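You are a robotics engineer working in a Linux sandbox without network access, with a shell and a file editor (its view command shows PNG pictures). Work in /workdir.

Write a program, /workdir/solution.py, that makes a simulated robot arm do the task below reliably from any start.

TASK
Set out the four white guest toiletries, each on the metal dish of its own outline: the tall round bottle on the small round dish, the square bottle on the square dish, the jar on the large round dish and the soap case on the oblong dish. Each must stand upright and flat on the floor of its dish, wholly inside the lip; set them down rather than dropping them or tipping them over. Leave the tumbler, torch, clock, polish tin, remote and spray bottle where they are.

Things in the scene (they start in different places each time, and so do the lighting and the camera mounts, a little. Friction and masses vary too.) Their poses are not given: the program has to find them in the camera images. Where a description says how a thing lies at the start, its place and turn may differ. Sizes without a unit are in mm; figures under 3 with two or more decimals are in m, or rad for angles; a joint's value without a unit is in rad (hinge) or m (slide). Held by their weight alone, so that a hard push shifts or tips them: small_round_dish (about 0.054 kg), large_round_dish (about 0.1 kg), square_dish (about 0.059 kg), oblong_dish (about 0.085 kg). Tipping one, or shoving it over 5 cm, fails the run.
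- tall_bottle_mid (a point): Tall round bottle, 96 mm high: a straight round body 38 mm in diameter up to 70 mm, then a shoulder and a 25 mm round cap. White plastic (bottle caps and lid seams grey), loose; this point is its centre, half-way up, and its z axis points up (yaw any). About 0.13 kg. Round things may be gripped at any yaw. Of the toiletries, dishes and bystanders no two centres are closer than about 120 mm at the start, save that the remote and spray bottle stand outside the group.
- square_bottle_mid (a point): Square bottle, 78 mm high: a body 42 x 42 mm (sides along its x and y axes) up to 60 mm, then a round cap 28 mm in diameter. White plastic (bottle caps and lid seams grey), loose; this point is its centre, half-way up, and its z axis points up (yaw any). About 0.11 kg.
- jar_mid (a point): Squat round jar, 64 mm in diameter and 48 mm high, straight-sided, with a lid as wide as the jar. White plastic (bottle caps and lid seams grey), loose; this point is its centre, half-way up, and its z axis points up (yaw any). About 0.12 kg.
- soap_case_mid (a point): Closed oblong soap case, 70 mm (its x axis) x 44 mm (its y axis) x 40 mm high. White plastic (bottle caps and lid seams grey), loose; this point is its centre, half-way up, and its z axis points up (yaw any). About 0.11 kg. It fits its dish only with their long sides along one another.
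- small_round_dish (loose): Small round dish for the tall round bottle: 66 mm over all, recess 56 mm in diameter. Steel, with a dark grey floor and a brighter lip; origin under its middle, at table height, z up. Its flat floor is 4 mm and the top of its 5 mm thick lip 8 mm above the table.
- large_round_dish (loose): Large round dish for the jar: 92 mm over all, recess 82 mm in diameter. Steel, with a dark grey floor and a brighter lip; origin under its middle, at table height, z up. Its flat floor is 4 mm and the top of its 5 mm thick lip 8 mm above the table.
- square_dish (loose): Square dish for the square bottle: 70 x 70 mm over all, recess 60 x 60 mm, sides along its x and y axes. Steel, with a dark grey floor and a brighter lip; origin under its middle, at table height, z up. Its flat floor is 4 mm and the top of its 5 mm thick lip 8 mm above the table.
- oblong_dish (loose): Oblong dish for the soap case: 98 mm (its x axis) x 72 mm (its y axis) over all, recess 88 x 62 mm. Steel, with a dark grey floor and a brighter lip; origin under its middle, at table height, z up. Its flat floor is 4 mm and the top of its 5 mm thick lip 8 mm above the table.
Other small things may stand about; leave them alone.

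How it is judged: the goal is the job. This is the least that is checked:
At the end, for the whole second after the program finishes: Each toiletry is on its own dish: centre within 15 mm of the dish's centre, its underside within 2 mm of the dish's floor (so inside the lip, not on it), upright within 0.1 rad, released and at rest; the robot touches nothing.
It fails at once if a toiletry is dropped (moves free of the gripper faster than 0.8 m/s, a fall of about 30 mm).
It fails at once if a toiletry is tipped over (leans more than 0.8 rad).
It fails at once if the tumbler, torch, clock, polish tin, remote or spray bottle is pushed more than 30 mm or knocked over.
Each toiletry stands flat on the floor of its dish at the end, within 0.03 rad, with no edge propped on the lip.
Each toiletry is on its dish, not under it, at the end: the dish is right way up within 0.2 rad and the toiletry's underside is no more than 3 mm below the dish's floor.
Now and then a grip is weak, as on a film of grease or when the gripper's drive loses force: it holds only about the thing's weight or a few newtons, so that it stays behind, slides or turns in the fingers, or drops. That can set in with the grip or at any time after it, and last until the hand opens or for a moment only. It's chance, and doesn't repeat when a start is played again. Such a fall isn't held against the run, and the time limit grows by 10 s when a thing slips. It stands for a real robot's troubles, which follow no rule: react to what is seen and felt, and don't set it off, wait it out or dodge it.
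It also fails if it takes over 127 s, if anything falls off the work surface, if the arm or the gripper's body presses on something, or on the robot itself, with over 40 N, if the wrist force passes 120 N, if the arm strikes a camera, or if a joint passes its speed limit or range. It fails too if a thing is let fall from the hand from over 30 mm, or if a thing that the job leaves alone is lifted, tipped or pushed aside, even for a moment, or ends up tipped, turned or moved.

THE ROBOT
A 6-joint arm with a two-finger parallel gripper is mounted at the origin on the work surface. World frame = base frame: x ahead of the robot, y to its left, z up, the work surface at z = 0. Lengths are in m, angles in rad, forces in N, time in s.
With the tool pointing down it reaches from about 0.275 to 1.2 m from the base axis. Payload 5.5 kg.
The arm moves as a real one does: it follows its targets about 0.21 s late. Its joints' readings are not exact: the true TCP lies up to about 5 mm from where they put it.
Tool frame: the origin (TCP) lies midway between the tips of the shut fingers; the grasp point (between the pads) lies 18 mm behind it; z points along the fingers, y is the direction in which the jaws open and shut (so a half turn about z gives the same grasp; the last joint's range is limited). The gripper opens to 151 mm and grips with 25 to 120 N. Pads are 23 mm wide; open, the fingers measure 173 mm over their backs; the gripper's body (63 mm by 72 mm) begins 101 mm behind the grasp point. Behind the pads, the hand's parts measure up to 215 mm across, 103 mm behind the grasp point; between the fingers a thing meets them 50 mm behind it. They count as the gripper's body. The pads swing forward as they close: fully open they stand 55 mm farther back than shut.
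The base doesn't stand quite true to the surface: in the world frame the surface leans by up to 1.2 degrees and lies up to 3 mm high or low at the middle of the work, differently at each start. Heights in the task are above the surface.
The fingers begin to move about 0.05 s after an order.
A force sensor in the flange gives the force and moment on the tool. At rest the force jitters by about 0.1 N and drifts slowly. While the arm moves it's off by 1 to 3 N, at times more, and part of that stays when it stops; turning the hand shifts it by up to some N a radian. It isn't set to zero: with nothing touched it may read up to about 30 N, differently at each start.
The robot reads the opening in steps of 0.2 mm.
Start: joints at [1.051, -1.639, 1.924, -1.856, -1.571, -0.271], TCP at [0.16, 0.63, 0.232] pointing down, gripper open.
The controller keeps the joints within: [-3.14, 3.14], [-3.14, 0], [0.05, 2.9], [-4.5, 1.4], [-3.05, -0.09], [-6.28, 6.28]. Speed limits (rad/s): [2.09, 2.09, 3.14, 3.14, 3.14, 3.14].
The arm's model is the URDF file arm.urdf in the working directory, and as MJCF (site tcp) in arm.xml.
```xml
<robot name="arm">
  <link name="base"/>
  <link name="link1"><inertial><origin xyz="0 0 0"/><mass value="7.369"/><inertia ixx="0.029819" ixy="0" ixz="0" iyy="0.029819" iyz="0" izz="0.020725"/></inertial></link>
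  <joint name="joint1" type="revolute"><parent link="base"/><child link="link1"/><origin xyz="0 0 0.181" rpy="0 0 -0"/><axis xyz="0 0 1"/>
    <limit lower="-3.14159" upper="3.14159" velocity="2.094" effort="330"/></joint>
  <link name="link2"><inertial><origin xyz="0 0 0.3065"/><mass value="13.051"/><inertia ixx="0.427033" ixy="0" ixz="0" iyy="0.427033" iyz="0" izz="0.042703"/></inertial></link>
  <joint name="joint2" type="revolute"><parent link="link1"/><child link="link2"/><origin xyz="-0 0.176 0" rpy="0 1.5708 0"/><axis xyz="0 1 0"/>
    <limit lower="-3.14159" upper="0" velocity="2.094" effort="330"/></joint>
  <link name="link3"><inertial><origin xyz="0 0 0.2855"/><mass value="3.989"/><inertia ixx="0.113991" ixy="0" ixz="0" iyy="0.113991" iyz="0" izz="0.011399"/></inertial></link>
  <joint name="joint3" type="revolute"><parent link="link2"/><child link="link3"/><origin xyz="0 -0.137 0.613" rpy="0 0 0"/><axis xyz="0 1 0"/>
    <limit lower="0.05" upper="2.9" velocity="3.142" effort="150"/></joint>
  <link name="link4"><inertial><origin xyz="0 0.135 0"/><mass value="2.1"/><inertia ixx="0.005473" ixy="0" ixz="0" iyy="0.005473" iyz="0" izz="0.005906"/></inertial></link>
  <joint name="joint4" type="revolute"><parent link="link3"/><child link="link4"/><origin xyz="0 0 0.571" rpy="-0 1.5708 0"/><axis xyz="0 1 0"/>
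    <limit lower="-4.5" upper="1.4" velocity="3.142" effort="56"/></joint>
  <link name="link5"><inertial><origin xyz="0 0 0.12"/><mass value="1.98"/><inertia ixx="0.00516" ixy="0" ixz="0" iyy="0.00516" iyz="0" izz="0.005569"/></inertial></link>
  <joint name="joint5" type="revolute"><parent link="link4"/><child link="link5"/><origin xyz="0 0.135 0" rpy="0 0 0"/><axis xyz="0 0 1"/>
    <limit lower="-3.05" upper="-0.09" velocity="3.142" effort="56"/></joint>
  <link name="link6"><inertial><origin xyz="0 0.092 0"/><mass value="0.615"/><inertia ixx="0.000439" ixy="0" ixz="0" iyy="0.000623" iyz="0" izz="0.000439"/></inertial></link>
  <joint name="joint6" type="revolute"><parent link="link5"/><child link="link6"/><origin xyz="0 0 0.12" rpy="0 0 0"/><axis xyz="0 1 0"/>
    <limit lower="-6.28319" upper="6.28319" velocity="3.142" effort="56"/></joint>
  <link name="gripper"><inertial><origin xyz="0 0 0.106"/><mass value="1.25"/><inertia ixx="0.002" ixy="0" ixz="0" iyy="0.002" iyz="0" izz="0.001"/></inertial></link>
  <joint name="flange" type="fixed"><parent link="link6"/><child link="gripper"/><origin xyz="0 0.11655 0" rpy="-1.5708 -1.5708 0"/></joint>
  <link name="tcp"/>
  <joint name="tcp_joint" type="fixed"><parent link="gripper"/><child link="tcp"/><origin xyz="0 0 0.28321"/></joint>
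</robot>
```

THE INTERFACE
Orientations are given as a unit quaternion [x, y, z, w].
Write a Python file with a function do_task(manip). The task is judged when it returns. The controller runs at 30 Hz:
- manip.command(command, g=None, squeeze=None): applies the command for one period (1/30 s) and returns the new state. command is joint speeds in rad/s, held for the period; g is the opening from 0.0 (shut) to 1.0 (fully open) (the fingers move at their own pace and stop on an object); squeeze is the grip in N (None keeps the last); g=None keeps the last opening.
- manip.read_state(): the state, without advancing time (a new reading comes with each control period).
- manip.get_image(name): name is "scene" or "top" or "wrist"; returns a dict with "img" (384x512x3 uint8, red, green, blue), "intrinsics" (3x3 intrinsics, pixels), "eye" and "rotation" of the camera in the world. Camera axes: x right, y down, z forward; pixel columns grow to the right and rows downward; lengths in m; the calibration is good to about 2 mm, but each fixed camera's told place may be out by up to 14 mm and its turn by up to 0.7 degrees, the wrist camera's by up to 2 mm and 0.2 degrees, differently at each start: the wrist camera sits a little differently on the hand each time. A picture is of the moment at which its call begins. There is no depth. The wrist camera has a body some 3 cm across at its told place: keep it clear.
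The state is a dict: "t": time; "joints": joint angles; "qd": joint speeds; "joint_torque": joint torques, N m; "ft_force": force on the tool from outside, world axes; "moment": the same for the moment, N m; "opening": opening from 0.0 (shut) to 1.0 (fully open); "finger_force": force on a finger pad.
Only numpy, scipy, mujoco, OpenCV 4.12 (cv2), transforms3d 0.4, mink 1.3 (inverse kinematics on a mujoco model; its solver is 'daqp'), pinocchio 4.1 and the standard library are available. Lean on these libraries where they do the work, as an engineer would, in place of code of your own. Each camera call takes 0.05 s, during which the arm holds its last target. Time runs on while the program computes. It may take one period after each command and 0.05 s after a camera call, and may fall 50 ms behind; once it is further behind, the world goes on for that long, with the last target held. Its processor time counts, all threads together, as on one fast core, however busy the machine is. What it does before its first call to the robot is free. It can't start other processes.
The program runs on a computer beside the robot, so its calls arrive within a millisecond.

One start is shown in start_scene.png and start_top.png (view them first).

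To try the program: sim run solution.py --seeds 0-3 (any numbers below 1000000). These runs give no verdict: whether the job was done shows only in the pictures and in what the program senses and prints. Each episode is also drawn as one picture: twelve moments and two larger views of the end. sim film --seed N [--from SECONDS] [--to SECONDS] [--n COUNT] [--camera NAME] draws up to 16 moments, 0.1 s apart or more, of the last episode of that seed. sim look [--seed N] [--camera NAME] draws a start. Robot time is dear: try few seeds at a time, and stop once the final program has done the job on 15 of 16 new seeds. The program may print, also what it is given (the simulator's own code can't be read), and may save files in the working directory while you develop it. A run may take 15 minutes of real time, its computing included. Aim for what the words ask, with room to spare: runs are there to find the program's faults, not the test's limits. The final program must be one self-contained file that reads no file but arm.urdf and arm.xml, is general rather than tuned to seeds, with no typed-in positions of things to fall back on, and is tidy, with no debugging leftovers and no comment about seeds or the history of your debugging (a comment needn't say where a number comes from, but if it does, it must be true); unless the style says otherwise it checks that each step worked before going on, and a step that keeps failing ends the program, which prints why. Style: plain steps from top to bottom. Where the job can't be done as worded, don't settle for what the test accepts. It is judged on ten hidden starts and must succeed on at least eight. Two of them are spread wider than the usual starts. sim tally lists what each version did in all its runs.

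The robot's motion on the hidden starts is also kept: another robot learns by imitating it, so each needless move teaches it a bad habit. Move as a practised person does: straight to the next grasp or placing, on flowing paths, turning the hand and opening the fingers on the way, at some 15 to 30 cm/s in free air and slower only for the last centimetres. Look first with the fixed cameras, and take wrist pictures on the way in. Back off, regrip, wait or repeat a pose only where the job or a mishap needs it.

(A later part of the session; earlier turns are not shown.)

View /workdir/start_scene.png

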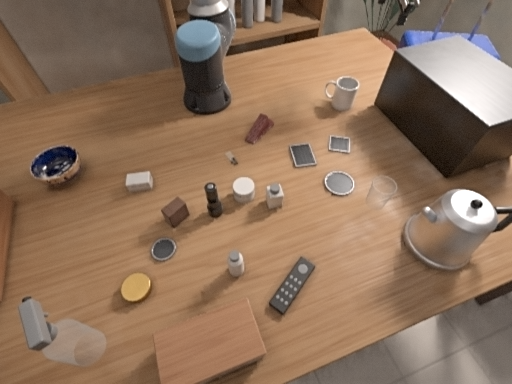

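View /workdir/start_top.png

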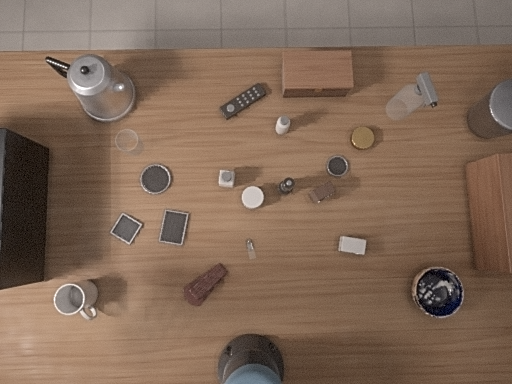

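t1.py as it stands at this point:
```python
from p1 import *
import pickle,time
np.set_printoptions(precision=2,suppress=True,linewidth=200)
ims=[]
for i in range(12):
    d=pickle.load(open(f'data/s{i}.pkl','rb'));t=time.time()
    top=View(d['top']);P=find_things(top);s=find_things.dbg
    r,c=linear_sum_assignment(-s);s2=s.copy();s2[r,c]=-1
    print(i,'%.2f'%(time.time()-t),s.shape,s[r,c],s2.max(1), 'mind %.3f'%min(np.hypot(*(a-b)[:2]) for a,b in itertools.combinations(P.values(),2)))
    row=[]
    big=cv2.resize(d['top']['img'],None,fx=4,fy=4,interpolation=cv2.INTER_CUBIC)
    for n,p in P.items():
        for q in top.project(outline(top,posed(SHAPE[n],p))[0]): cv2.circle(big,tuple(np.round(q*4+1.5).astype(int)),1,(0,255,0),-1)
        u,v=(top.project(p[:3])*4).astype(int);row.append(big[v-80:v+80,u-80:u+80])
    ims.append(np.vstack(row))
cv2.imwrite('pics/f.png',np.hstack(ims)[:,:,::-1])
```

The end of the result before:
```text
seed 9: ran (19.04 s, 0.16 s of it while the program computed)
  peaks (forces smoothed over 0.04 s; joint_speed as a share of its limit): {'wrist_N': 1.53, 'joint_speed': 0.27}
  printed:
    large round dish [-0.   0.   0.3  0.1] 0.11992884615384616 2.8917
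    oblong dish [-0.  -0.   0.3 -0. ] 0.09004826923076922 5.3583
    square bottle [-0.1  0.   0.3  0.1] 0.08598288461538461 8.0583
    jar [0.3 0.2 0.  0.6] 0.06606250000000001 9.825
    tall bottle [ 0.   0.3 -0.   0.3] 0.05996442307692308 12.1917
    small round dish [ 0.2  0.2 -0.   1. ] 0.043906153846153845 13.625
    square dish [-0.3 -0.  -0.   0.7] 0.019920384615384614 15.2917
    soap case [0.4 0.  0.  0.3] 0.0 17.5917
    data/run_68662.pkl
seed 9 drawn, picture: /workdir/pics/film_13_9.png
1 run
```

```bash
cd /workdir; cat > t4.py <<'E'
exec(open('p1.py').read()+open('p2.py').read()+open('p3.py').read())
import pickle
np.set_printoptions(precision=3,suppress=True,linewidth=200)
S,sh=pickle.load(open('data/run_68662.pkl','rb'))
W=[s for s in sh if s['name']=='wrist']
ims=[W[i]['img'][...,::-1] for i in (1,2,4,5,6,8,9,10,12,14,15,16)]
cv2.imwrite('pics/f.png',np.vstack([np.hstack(ims[i:i+4]) for i in (0,4,8)]))
t=np.array([s['t'] for s in S]);q=np.array([s['joints'] for s in S]);c=q[0]+np.cumsum([s['cmd'] for s in S],0)/30
for i in list(range(0,22))+list(range(48,76)): print('%.3f'%t[i],'%.4f %.4f %.3f %.3f'%(c[i,5],q[i,5],S[i]['cmd'][5],S[i]['qd'][5]),'%.1f'%(S[i]['opening']*151),S[i]['ft_force'],S[i]['finger_force'])
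E
python t4.py
```

View /workdir/pics/f.png

View /workdir/pics/film_13_9.png

```text
0.342 -0.2711 -0.2710 -0.003 0.000 151.0 [-2.125 -1.528 -2.715] 0.0
0.375 -0.2712 -0.2710 -0.003 0.000 149.8 [-2.008 -1.935 -2.63 ] 0.0
0.408 -0.2715 -0.2710 -0.008 -0.000 146.6 [-2.206 -1.558 -2.832] 0.0
0.442 -0.2719 -0.2711 -0.012 0.001 142.9 [-2.686 -1.646 -3.145] 0.0
0.475 -0.2725 -0.2711 -0.018 -0.001 138.8 [-3.362 -1.706 -3.317] 0.0
0.508 -0.2734 -0.2713 -0.026 -0.005 134.6 [-2.754 -1.843 -3.968] 0.0
0.542 -0.2746 -0.2715 -0.036 -0.006 129.7 [-3.227 -1.166 -3.158] 0.0
0.575 -0.2761 -0.2718 -0.047 -0.012 124.4 [-3.4   -0.585 -4.14 ] 0.0
0.608 -0.2781 -0.2723 -0.058 -0.017 120.5 [-3.196  0.156 -3.73 ] 0.0
0.642 -0.2804 -0.2729 -0.071 -0.023 120.1 [-2.774 -0.638 -2.544] 0.0
0.675 -0.2833 -0.2738 -0.085 -0.030 119.9 [-3.476 -0.354 -2.253] 0.0
0.708 -0.2865 -0.2750 -0.095 -0.040 119.9 [-3.969 -0.379 -3.072] 0.0
0.742 -0.2899 -0.2765 -0.103 -0.049 119.9 [-3.144 -0.967 -3.82 ] 0.0
0.775 -0.2936 -0.2783 -0.110 -0.059 119.9 [-3.798 -0.076 -3.618] 0.0
0.808 -0.2975 -0.2804 -0.118 -0.068 119.9 [-3.414 -0.065 -2.381] 0.0
0.842 -0.3016 -0.2828 -0.125 -0.076 119.9 [-2.344 -0.491 -2.492] 0.0
0.875 -0.3060 -0.2855 -0.132 -0.086 119.9 [-2.583  0.273 -2.587] 0.0
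0.908 -0.3107 -0.2885 -0.139 -0.093 119.9 [-1.814 -0.693 -2.223] 0.0
0.942 -0.3156 -0.2918 -0.147 -0.102 119.9 [-1.626 -1.258 -2.198] 0.0
0.975 -0.3207 -0.2953 -0.154 -0.110 119.9 [-0.927 -1.544 -1.778] 0.0
1.008 -0.3261 -0.2992 -0.161 -0.118 119.9 [-2.958 -2.308 -4.415] 0.0
1.042 -0.3317 -0.3033 -0.169 -0.125 119.9 [-2.319 -1.712 -1.401] 0.0
1.942 -0.5340 -0.4952 -0.119 -0.221 119.9 [-3.155 -4.239 -3.939] 0.0
1.975 -0.5373 -0.5023 -0.099 -0.204 119.9 [-1.108 -4.142 -3.078] 0.0
2.008 -0.5400 -0.5088 -0.081 -0.186 119.9 [-1.688 -5.004 -2.74 ] 0.0
2.042 -0.5422 -0.5147 -0.065 -0.168 119.9 [-2.241 -3.939 -2.256] 0.0
2.075 -0.5439 -0.5200 -0.051 -0.150 119.9 [-2.154 -2.72  -3.382] 0.0
2.158 -0.5452 -0.5306 -0.039 -0.101 119.9 [-2.253 -2.824 -4.015] 0.0
2.192 -0.5462 -0.5337 -0.029 -0.085 119.9 [-2.493 -2.702 -3.465] 0.0
2.225 -0.5469 -0.5362 -0.021 -0.070 119.9 [-2.092 -3.023 -2.453] 0.0
2.258 -0.5474 -0.5384 -0.015 -0.061 119.9 [-2.208 -2.941 -2.635] 0.0
2.292 -0.5478 -0.5403 -0.011 -0.052 119.9 [-3.082 -2.727 -3.623] 0.0
2.325 -0.5480 -0.5419 -0.008 -0.043 119.9 [-2.994 -2.379 -4.153] 0.0
2.358 -0.5482 -0.5432 -0.006 -0.036 119.9 [-3.273 -3.063 -2.636] 0.0
2.392 -0.5484 -0.5443 -0.004 -0.029 119.9 [-2.352 -2.321 -2.178] 0.0
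2.425 -0.5484 -0.5452 -0.002 -0.023 119.9 [-3.245 -2.789 -3.501] 0.0
2.458 -0.5485 -0.5459 -0.002 -0.019 119.9 [-3.025 -2.263 -3.222] 0.0
2.492 -0.5485 -0.5465 -0.002 -0.014 119.9 [-3.26  -2.691 -3.43 ] 0.0
2.525 -0.5485 -0.5470 0.000 -0.012 119.9 [-3.053 -2.692 -3.31 ] 0.0
2.558 -0.5485 -0.5473 0.000 -0.010 119.9 [-3.27  -3.284 -3.91 ] 0.0
2.592 -0.5485 -0.5476 -0.000 -0.007 119.9 [-3.228 -3.261 -3.914] 0.0
2.625 -0.5485 -0.5479 0.000 -0.005 119.9 [-2.847 -3.02  -3.628] 0.0
2.658 -0.5485 -0.5480 0.000 -0.004 119.9 [-2.608 -2.861 -3.327] 0.0
2.692 -0.5485 -0.5482 -0.000 -0.003 119.9 [-2.816 -2.922 -2.873] 0.0
2.725 -0.5485 -0.5483 -0.000 -0.002 119.9 [-2.891 -2.384 -2.795] 0.0
2.758 -0.5485 -0.5483 0.000 -0.002 119.9 [-3.315 -2.904 -3.011] 0.0
2.792 -0.5485 -0.5484 0.000 -0.002 119.9 [-3.024 -2.482 -3.057] 0.0
2.825 -0.5485 -0.5484 0.000 -0.002 119.9 [-3.276 -2.741 -3.103] 0.0
2.858 -0.5485 -0.5485 -0.000 -0.001 119.9 [-2.898 -2.392 -2.973] 0.0
2.892 -0.5485 -0.5485 0.000 -0.001 119.9 [-2.988 -1.952 -2.868] 0.0
```

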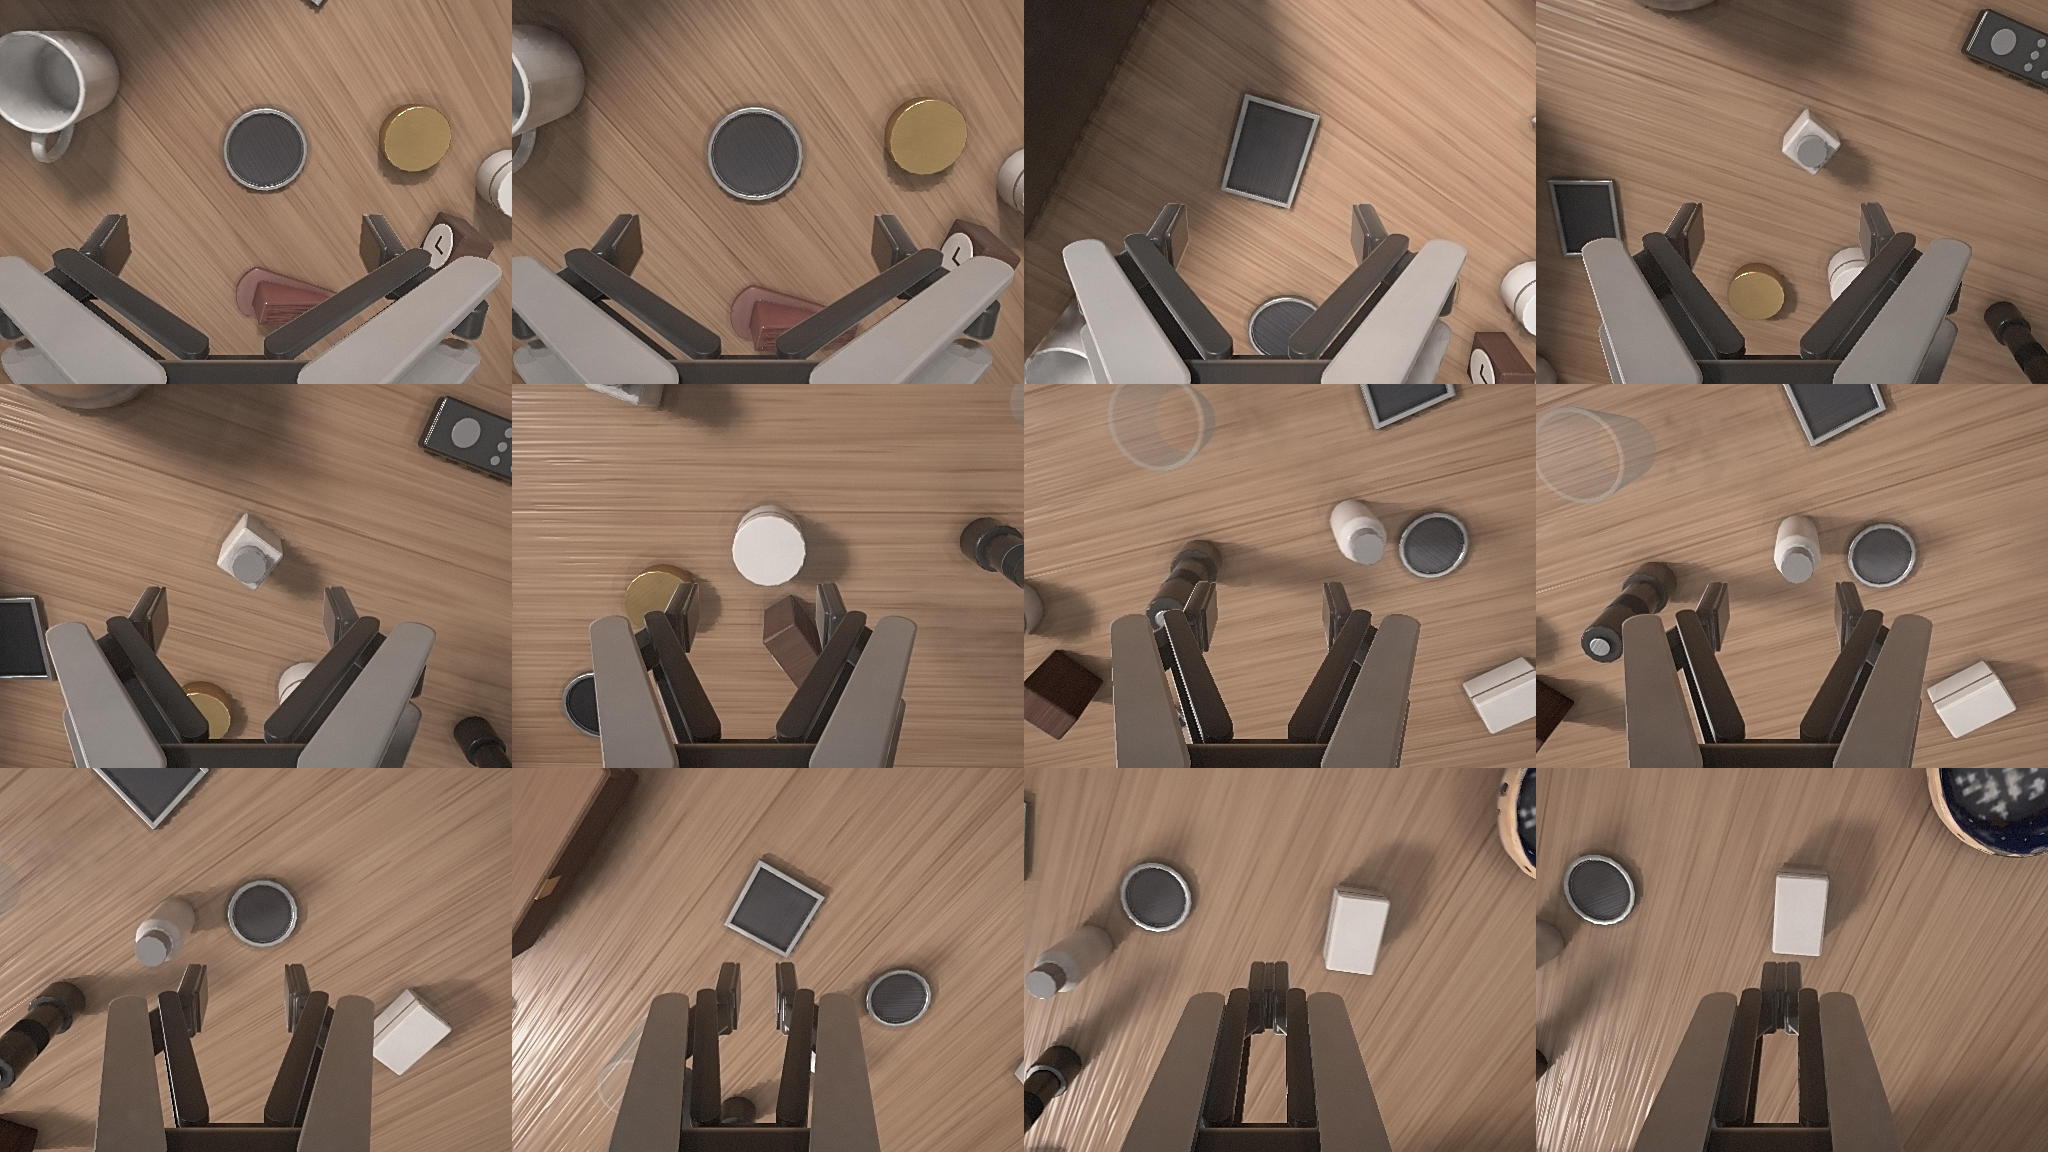

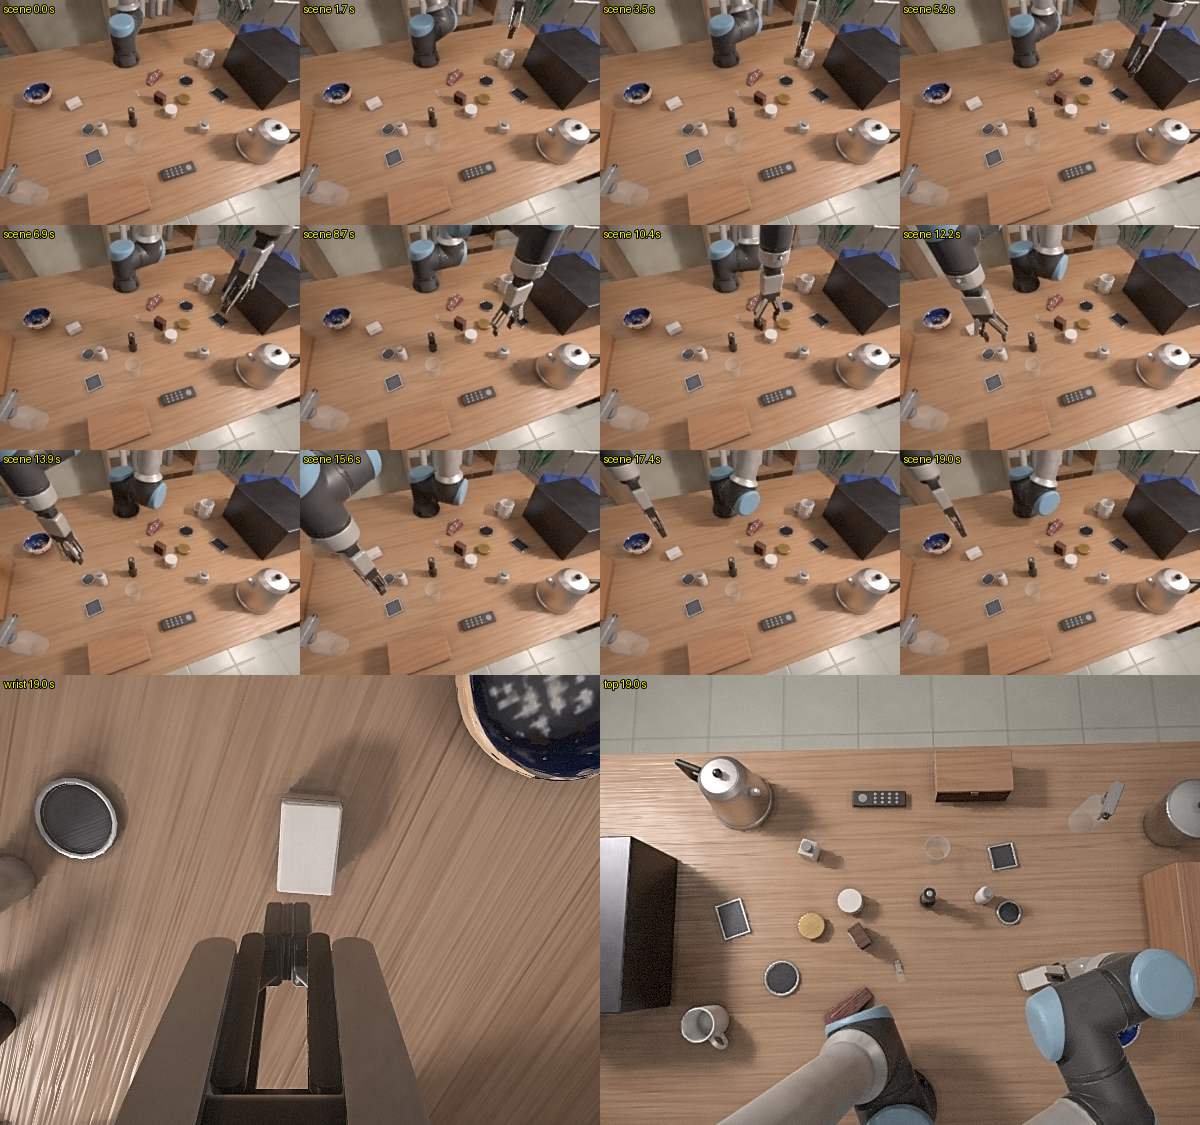

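```bash
cd /workdir; cat > p4.py <<'E'
# ---------------------------------------------------------------- wrist camera

def hand_parts(opening):
    """The parts of the hand that hide things from the wrist camera, about the TCP."""
    half, lift = opening / 2, pad_lift(opening)
    pad = box(.026, .013, lift, lift + .045) + [0, half + .006, 0]
    links = np.vstack([box(.036, .036, lift + .040, lift + .060) + [0, half + .017, 0],
                       box(.044, .045, .110, .130) + [0, .027, 0]])
    return [pad, links, pad * [1, -1, 1], links * [1, -1, 1], box(.04, .09, .115, .15)]


def in_sight(view, points, screens, margin=4):
    """Which points are inside the picture and clear of the outlines that screen it."""
    pixels = view.project(points)
    seen = np.all((pixels > margin) & (pixels < np.array(view.size) - margin), 1)
    for screen in screens:
        seen &= outside(pixels, screen, margin)
    return seen


def find_edges(view, pixels, normals, reach, cue):
    """How far out along each normal the cue falls at a sharp edge, and by how much."""
    steps = np.arange(-reach - 2, reach + 2.1, .5)
    lines = pixels[:, None] + steps[:, None] * normals[:, None]
    sideways = normals[:, None, ::-1] * [1, -1]
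    level = sum(sample(cue, lines + k * sideways) for k in (-1, 0, 1)) / 3
    rgb = sum(sample(view.rgb, lines + k * sideways) for k in (-1, 0, 1))
    fall = np.maximum(level[:, :-8] - level[:, 8:], 0)
    sharpness = np.linalg.norm(rgb[:, 3:-5] - rgb[:, 5:-3], axis=2)
    weight = (fall ** 2 * sharpness) ** 4 + 1e-12
    best = weight.argmax(1)
    weight *= np.abs(np.arange(weight.shape[1]) - best[:, None]) <= 2
    return weight @ steps[4:-4] / weight.sum(1), fall[np.arange(len(best)), best]


def locate(view, parts, guess, screens, search, height_doubt):
    """Fit a thing on the table to a wrist picture. Returns the pose and the share that fits."""
    pose = guess.copy()
    points, normals = outline(view, posed(parts, pose), 32)
    seen = in_sight(view, points, screens)
    if seen.mean() < .3:
        return pose, 0
    pixels, normals = view.project(points[seen]), normals[seen]
    shifts = np.array(list(itertools.product(range(-search, search + 1, 3), repeat=2)))
    shifted = pixels + shifts[:, None]
    contrast = (np.clip(sample(view.grey, shifted - 4 * normals), 0, .5)
                - np.clip(sample(view.grey, shifted + 4 * normals), 0, .5))
    pose[:3] = view.on_plane(view.project(pose[:3]) + shifts[contrast.sum(1).argmax()], pose[2])

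    stiffness = np.array([.05, .05, height_doubt, .3]) ** -2
    for reach in (8, 5, 3, 2, 2):
        points, normals = outline(view, posed(parts, pose), 72)
        offset, fall = find_edges(view, view.project(points), normals, reach, view.grey)
        seen = in_sight(view, points, screens)
        weight = .15 * seen * np.minimum(fall / .4, 1) ** 2 / (1 + (3 * offset / reach) ** 2)
        J = shift_along_normals(view, points, normals, pose_motions(points, pose))
        pose += np.linalg.solve(J.T * weight @ J + np.diag(stiffness),
                                J.T * weight @ offset + stiffness * (guess - pose))
    locate.sd=np.sqrt(np.diag(np.linalg.inv(J.T * weight @ J + np.diag(stiffness))));locate.seen=seen.mean()
    return pose, np.mean(seen & (fall > .12) & (np.abs(offset) < 1.2))


E
cat > t5.py <<'E'
exec(''.join(open(f'p{i}.py').read() for i in (1,2,3,4)))
import pickle,time
View.size=(512,384)
np.set_printoptions(precision=1,suppress=True,linewidth=200)
S,sh=pickle.load(open('data/run_68662.pkl','rb'))
P=find_things(View(sh[0]),View(sh[1]))
class M: read_state=lambda s:S[0]
arm=Arm(M());ims=[]
for n in P:
  print(n,P[n]*1e3);row=[]
  for s in sh:
    if s['name']!='wrist':continue
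    t=time.time();v=View(s);arm.state=s['state'];scr=[hull(v,p) for p in posed(hand_parts(arm.opening()),arm.pose())]
    p,sc=locate(v,SHAPE[n],P[n],scr,42,.05)
    if sc>.4:
        print('   ',p*1e3,'%.2f %.2f'%(sc,locate.seen),locate.sd*1e3,'%.3f'%(time.time()-t))
        big=cv2.resize(s['img'],None,fx=3,fy=3,interpolation=cv2.INTER_CUBIC)
        for q in v.project(outline(v,posed(SHAPE[n],p))[0]): cv2.circle(big,tuple(np.round(q*3+1).astype(int)),1,(0,255,0),-1)
        for h in scr: cv2.polylines(big,[np.int32(h[1]*3+1)],True,(255,0,0))
        if sc>.6: row.append((sc,cv2.getRectSubPix(big,(380,380),tuple(v.project(p[:3]+SHAPE[n][0].mean(0))*3))))
  ims+=[r[1] for r in sorted(row,key=lambda r:-r[0])[:2]]
ims+=[ims[0]*0]*(20-len(ims));ims[-1]=cv2.resize(big,(380,380))
cv2.imwrite('pics/f.png',np.vstack([np.hstack(ims[i:i+5]) for i in (0,5,10,15)])[...,::-1])
E
python t5.py
```

View /workdir/pics/f.png

```text
tall bottle [ 545.2 -231.9   -0.   115.5]
    [ 527.8 -241.8   -8.7   59.4] 0.89 1.00 [  1.7   0.7   4.7 241.9] 0.009
    [ 529.1 -238.7   -5.6  110.9] 0.93 1.00 [  1.8   0.7   4.9 239.3] 0.011
    [ 530.3 -238.6   -2.9  137.5] 0.83 0.94 [  1.5   1.4   5.3 248.8] 0.009
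    [ 531.7 -238.5   -0.   131.1] 0.92 1.00 [  1.    2.6   5.6 238.3] 0.009
    [ 531.8 -237.6   -0.4  132. ] 0.52 0.88 [  1.8   3.3   5.  260.6] 0.009
square bottle [ 686.6  234.3   -0.  -195.2]
    [ 665.1  224.2  -21.3 -331.3] 0.85 1.00 [ 2.2  1.   7.8 36.6] 0.008
    [ 664.9  225.9  -15.6 -331.5] 0.86 1.00 [ 2.2  0.6  5.8 34.3] 0.008
    [ 666.9  232.9  -29.9 -338.8] 0.72 1.00 [ 0.6  1.8  6.8 28.2] 0.008
jar [540.4 124.5  -0.   38.4]
    [524.5 108.5  -9.1  22.1] 0.68 0.69 [  1.3   5.2   6.4 205.5] 0.007
    [521.5 115.7  -8.1  61.1] 0.57 0.60 [  3.5   0.6   8.5 211.9] 0.007
    [524.  116.8  -7.1  47.3] 0.94 1.00 [  1.3   0.4   3.5 169.1] 0.007
soap case [ 322.3 -357.4   -0.  1871. ]
    [ 294.3 -372.5  -10.6 1852.5] 0.71 0.72 [ 4.9  2.2  5.5 30.8] 0.007
    [ 295.3 -370.   -10.7 1852.1] 0.67 0.75 [ 5.5  2.3  6.1 30.9] 0.007
    [ 295.  -368.4  -12.  1858.8] 0.65 0.72 [ 4.9  1.6  5.9 30.5] 0.008
    [ 296.7 -361.9  -11.6 1855.3] 0.53 0.61 [ 5.3  1.2  7.  34.4] 0.007
    [ 292.3 -361.   -12.9 1860.2] 0.61 0.71 [ 6.1  1.1  6.4 30.9] 0.008
    [ 305.7 -360.9   -6.9 1862.3] 0.79 1.00 [ 1.8  1.8  5.3 19.2] 0.008
    [ 308.4 -357.2    3.7 1870.6] 0.68 0.85 [ 0.7  1.2  6.1 20.6] 0.007
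small round dish [ 499.6 -303.9    0.   -72.4]
    [ 479.6 -319.   -14.6  -82.6] 0.99 1.00 [  1.8   1.4   4.3 179.3] 0.008
    [ 480.3 -314.5  -14.  -121.6] 0.94 0.94 [  1.9   0.8   4.6 183.1] 0.008
    [ 482.2 -312.6  -11.  -112. ] 1.00 1.00 [  1.5   0.5   4.3 178.2] 0.008
    [ 484.7 -309.8   -8.8    7.1] 1.00 1.00 [  1.2   0.8   4.3 180.7] 0.009
    [ 480.2 -307.3  -11.6 -111.9] 0.64 0.64 [  4.    1.    9.6 220.9] 0.008
    [ 469.7 -305.4  -24.6 -128.7] 0.82 0.86 [  3.7   1.1   5.9 206.2] 0.008
    [ 489.9 -305.9  -11.6  -98.3] 1.00 1.00 [  0.9   1.5   4.1 176.4] 0.008
    [ 496.  -303.2  -17.8   -6.5] 0.93 1.00 [  1.8   1.8   4.6 191.9] 0.008
square dish [ 656.2 -296.2    0.   161.3]
    [ 645.4 -304.6    1.5  159.5] 0.49 0.49 [ 0.7  0.7  6.4 22.1] 0.007
    [ 644.8 -304.8   -0.6  157.1] 0.40 0.40 [ 1.1  4.8 49.8 22.5] 0.008
    [ 646.4 -303.4   -2.4  156.2] 0.44 0.44 [ 3.5 11.4 48.5 21.9] 0.008
    [ 645.4 -302.    -2.7  155.6] 1.00 1.00 [ 0.4  0.7  3.4 14.9] 0.008
    [ 643.4 -300.7   -5.2  157.6] 0.94 0.94 [ 0.7  0.8  3.5 16.6] 0.008
large round dish [343.1 311.1   0.  -46.4]
    [328.6 300.1  -7.3 -57.3] 1.00 1.00 [  0.7   0.9   3.5 136.7] 0.008
    [328.2 301.2  -5.1 -74.9] 1.00 1.00 [  0.7   0.7   2.7 124.7] 0.009
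oblong dish [503.2 443.6  -0.  308.7]
    [488.3 438.   -6.6 314.2] 1.00 1.00 [ 0.9  0.6  3.7 13.5] 0.008
    [488.1 438.   -5.3 315.2] 1.00 1.00 [ 0.8  0.6  3.  12.4] 0.009
    [476.8 447.3 -24.3 310.9] 0.69 0.69 [ 3.5  2.6  6.2 19.2] 0.008
```

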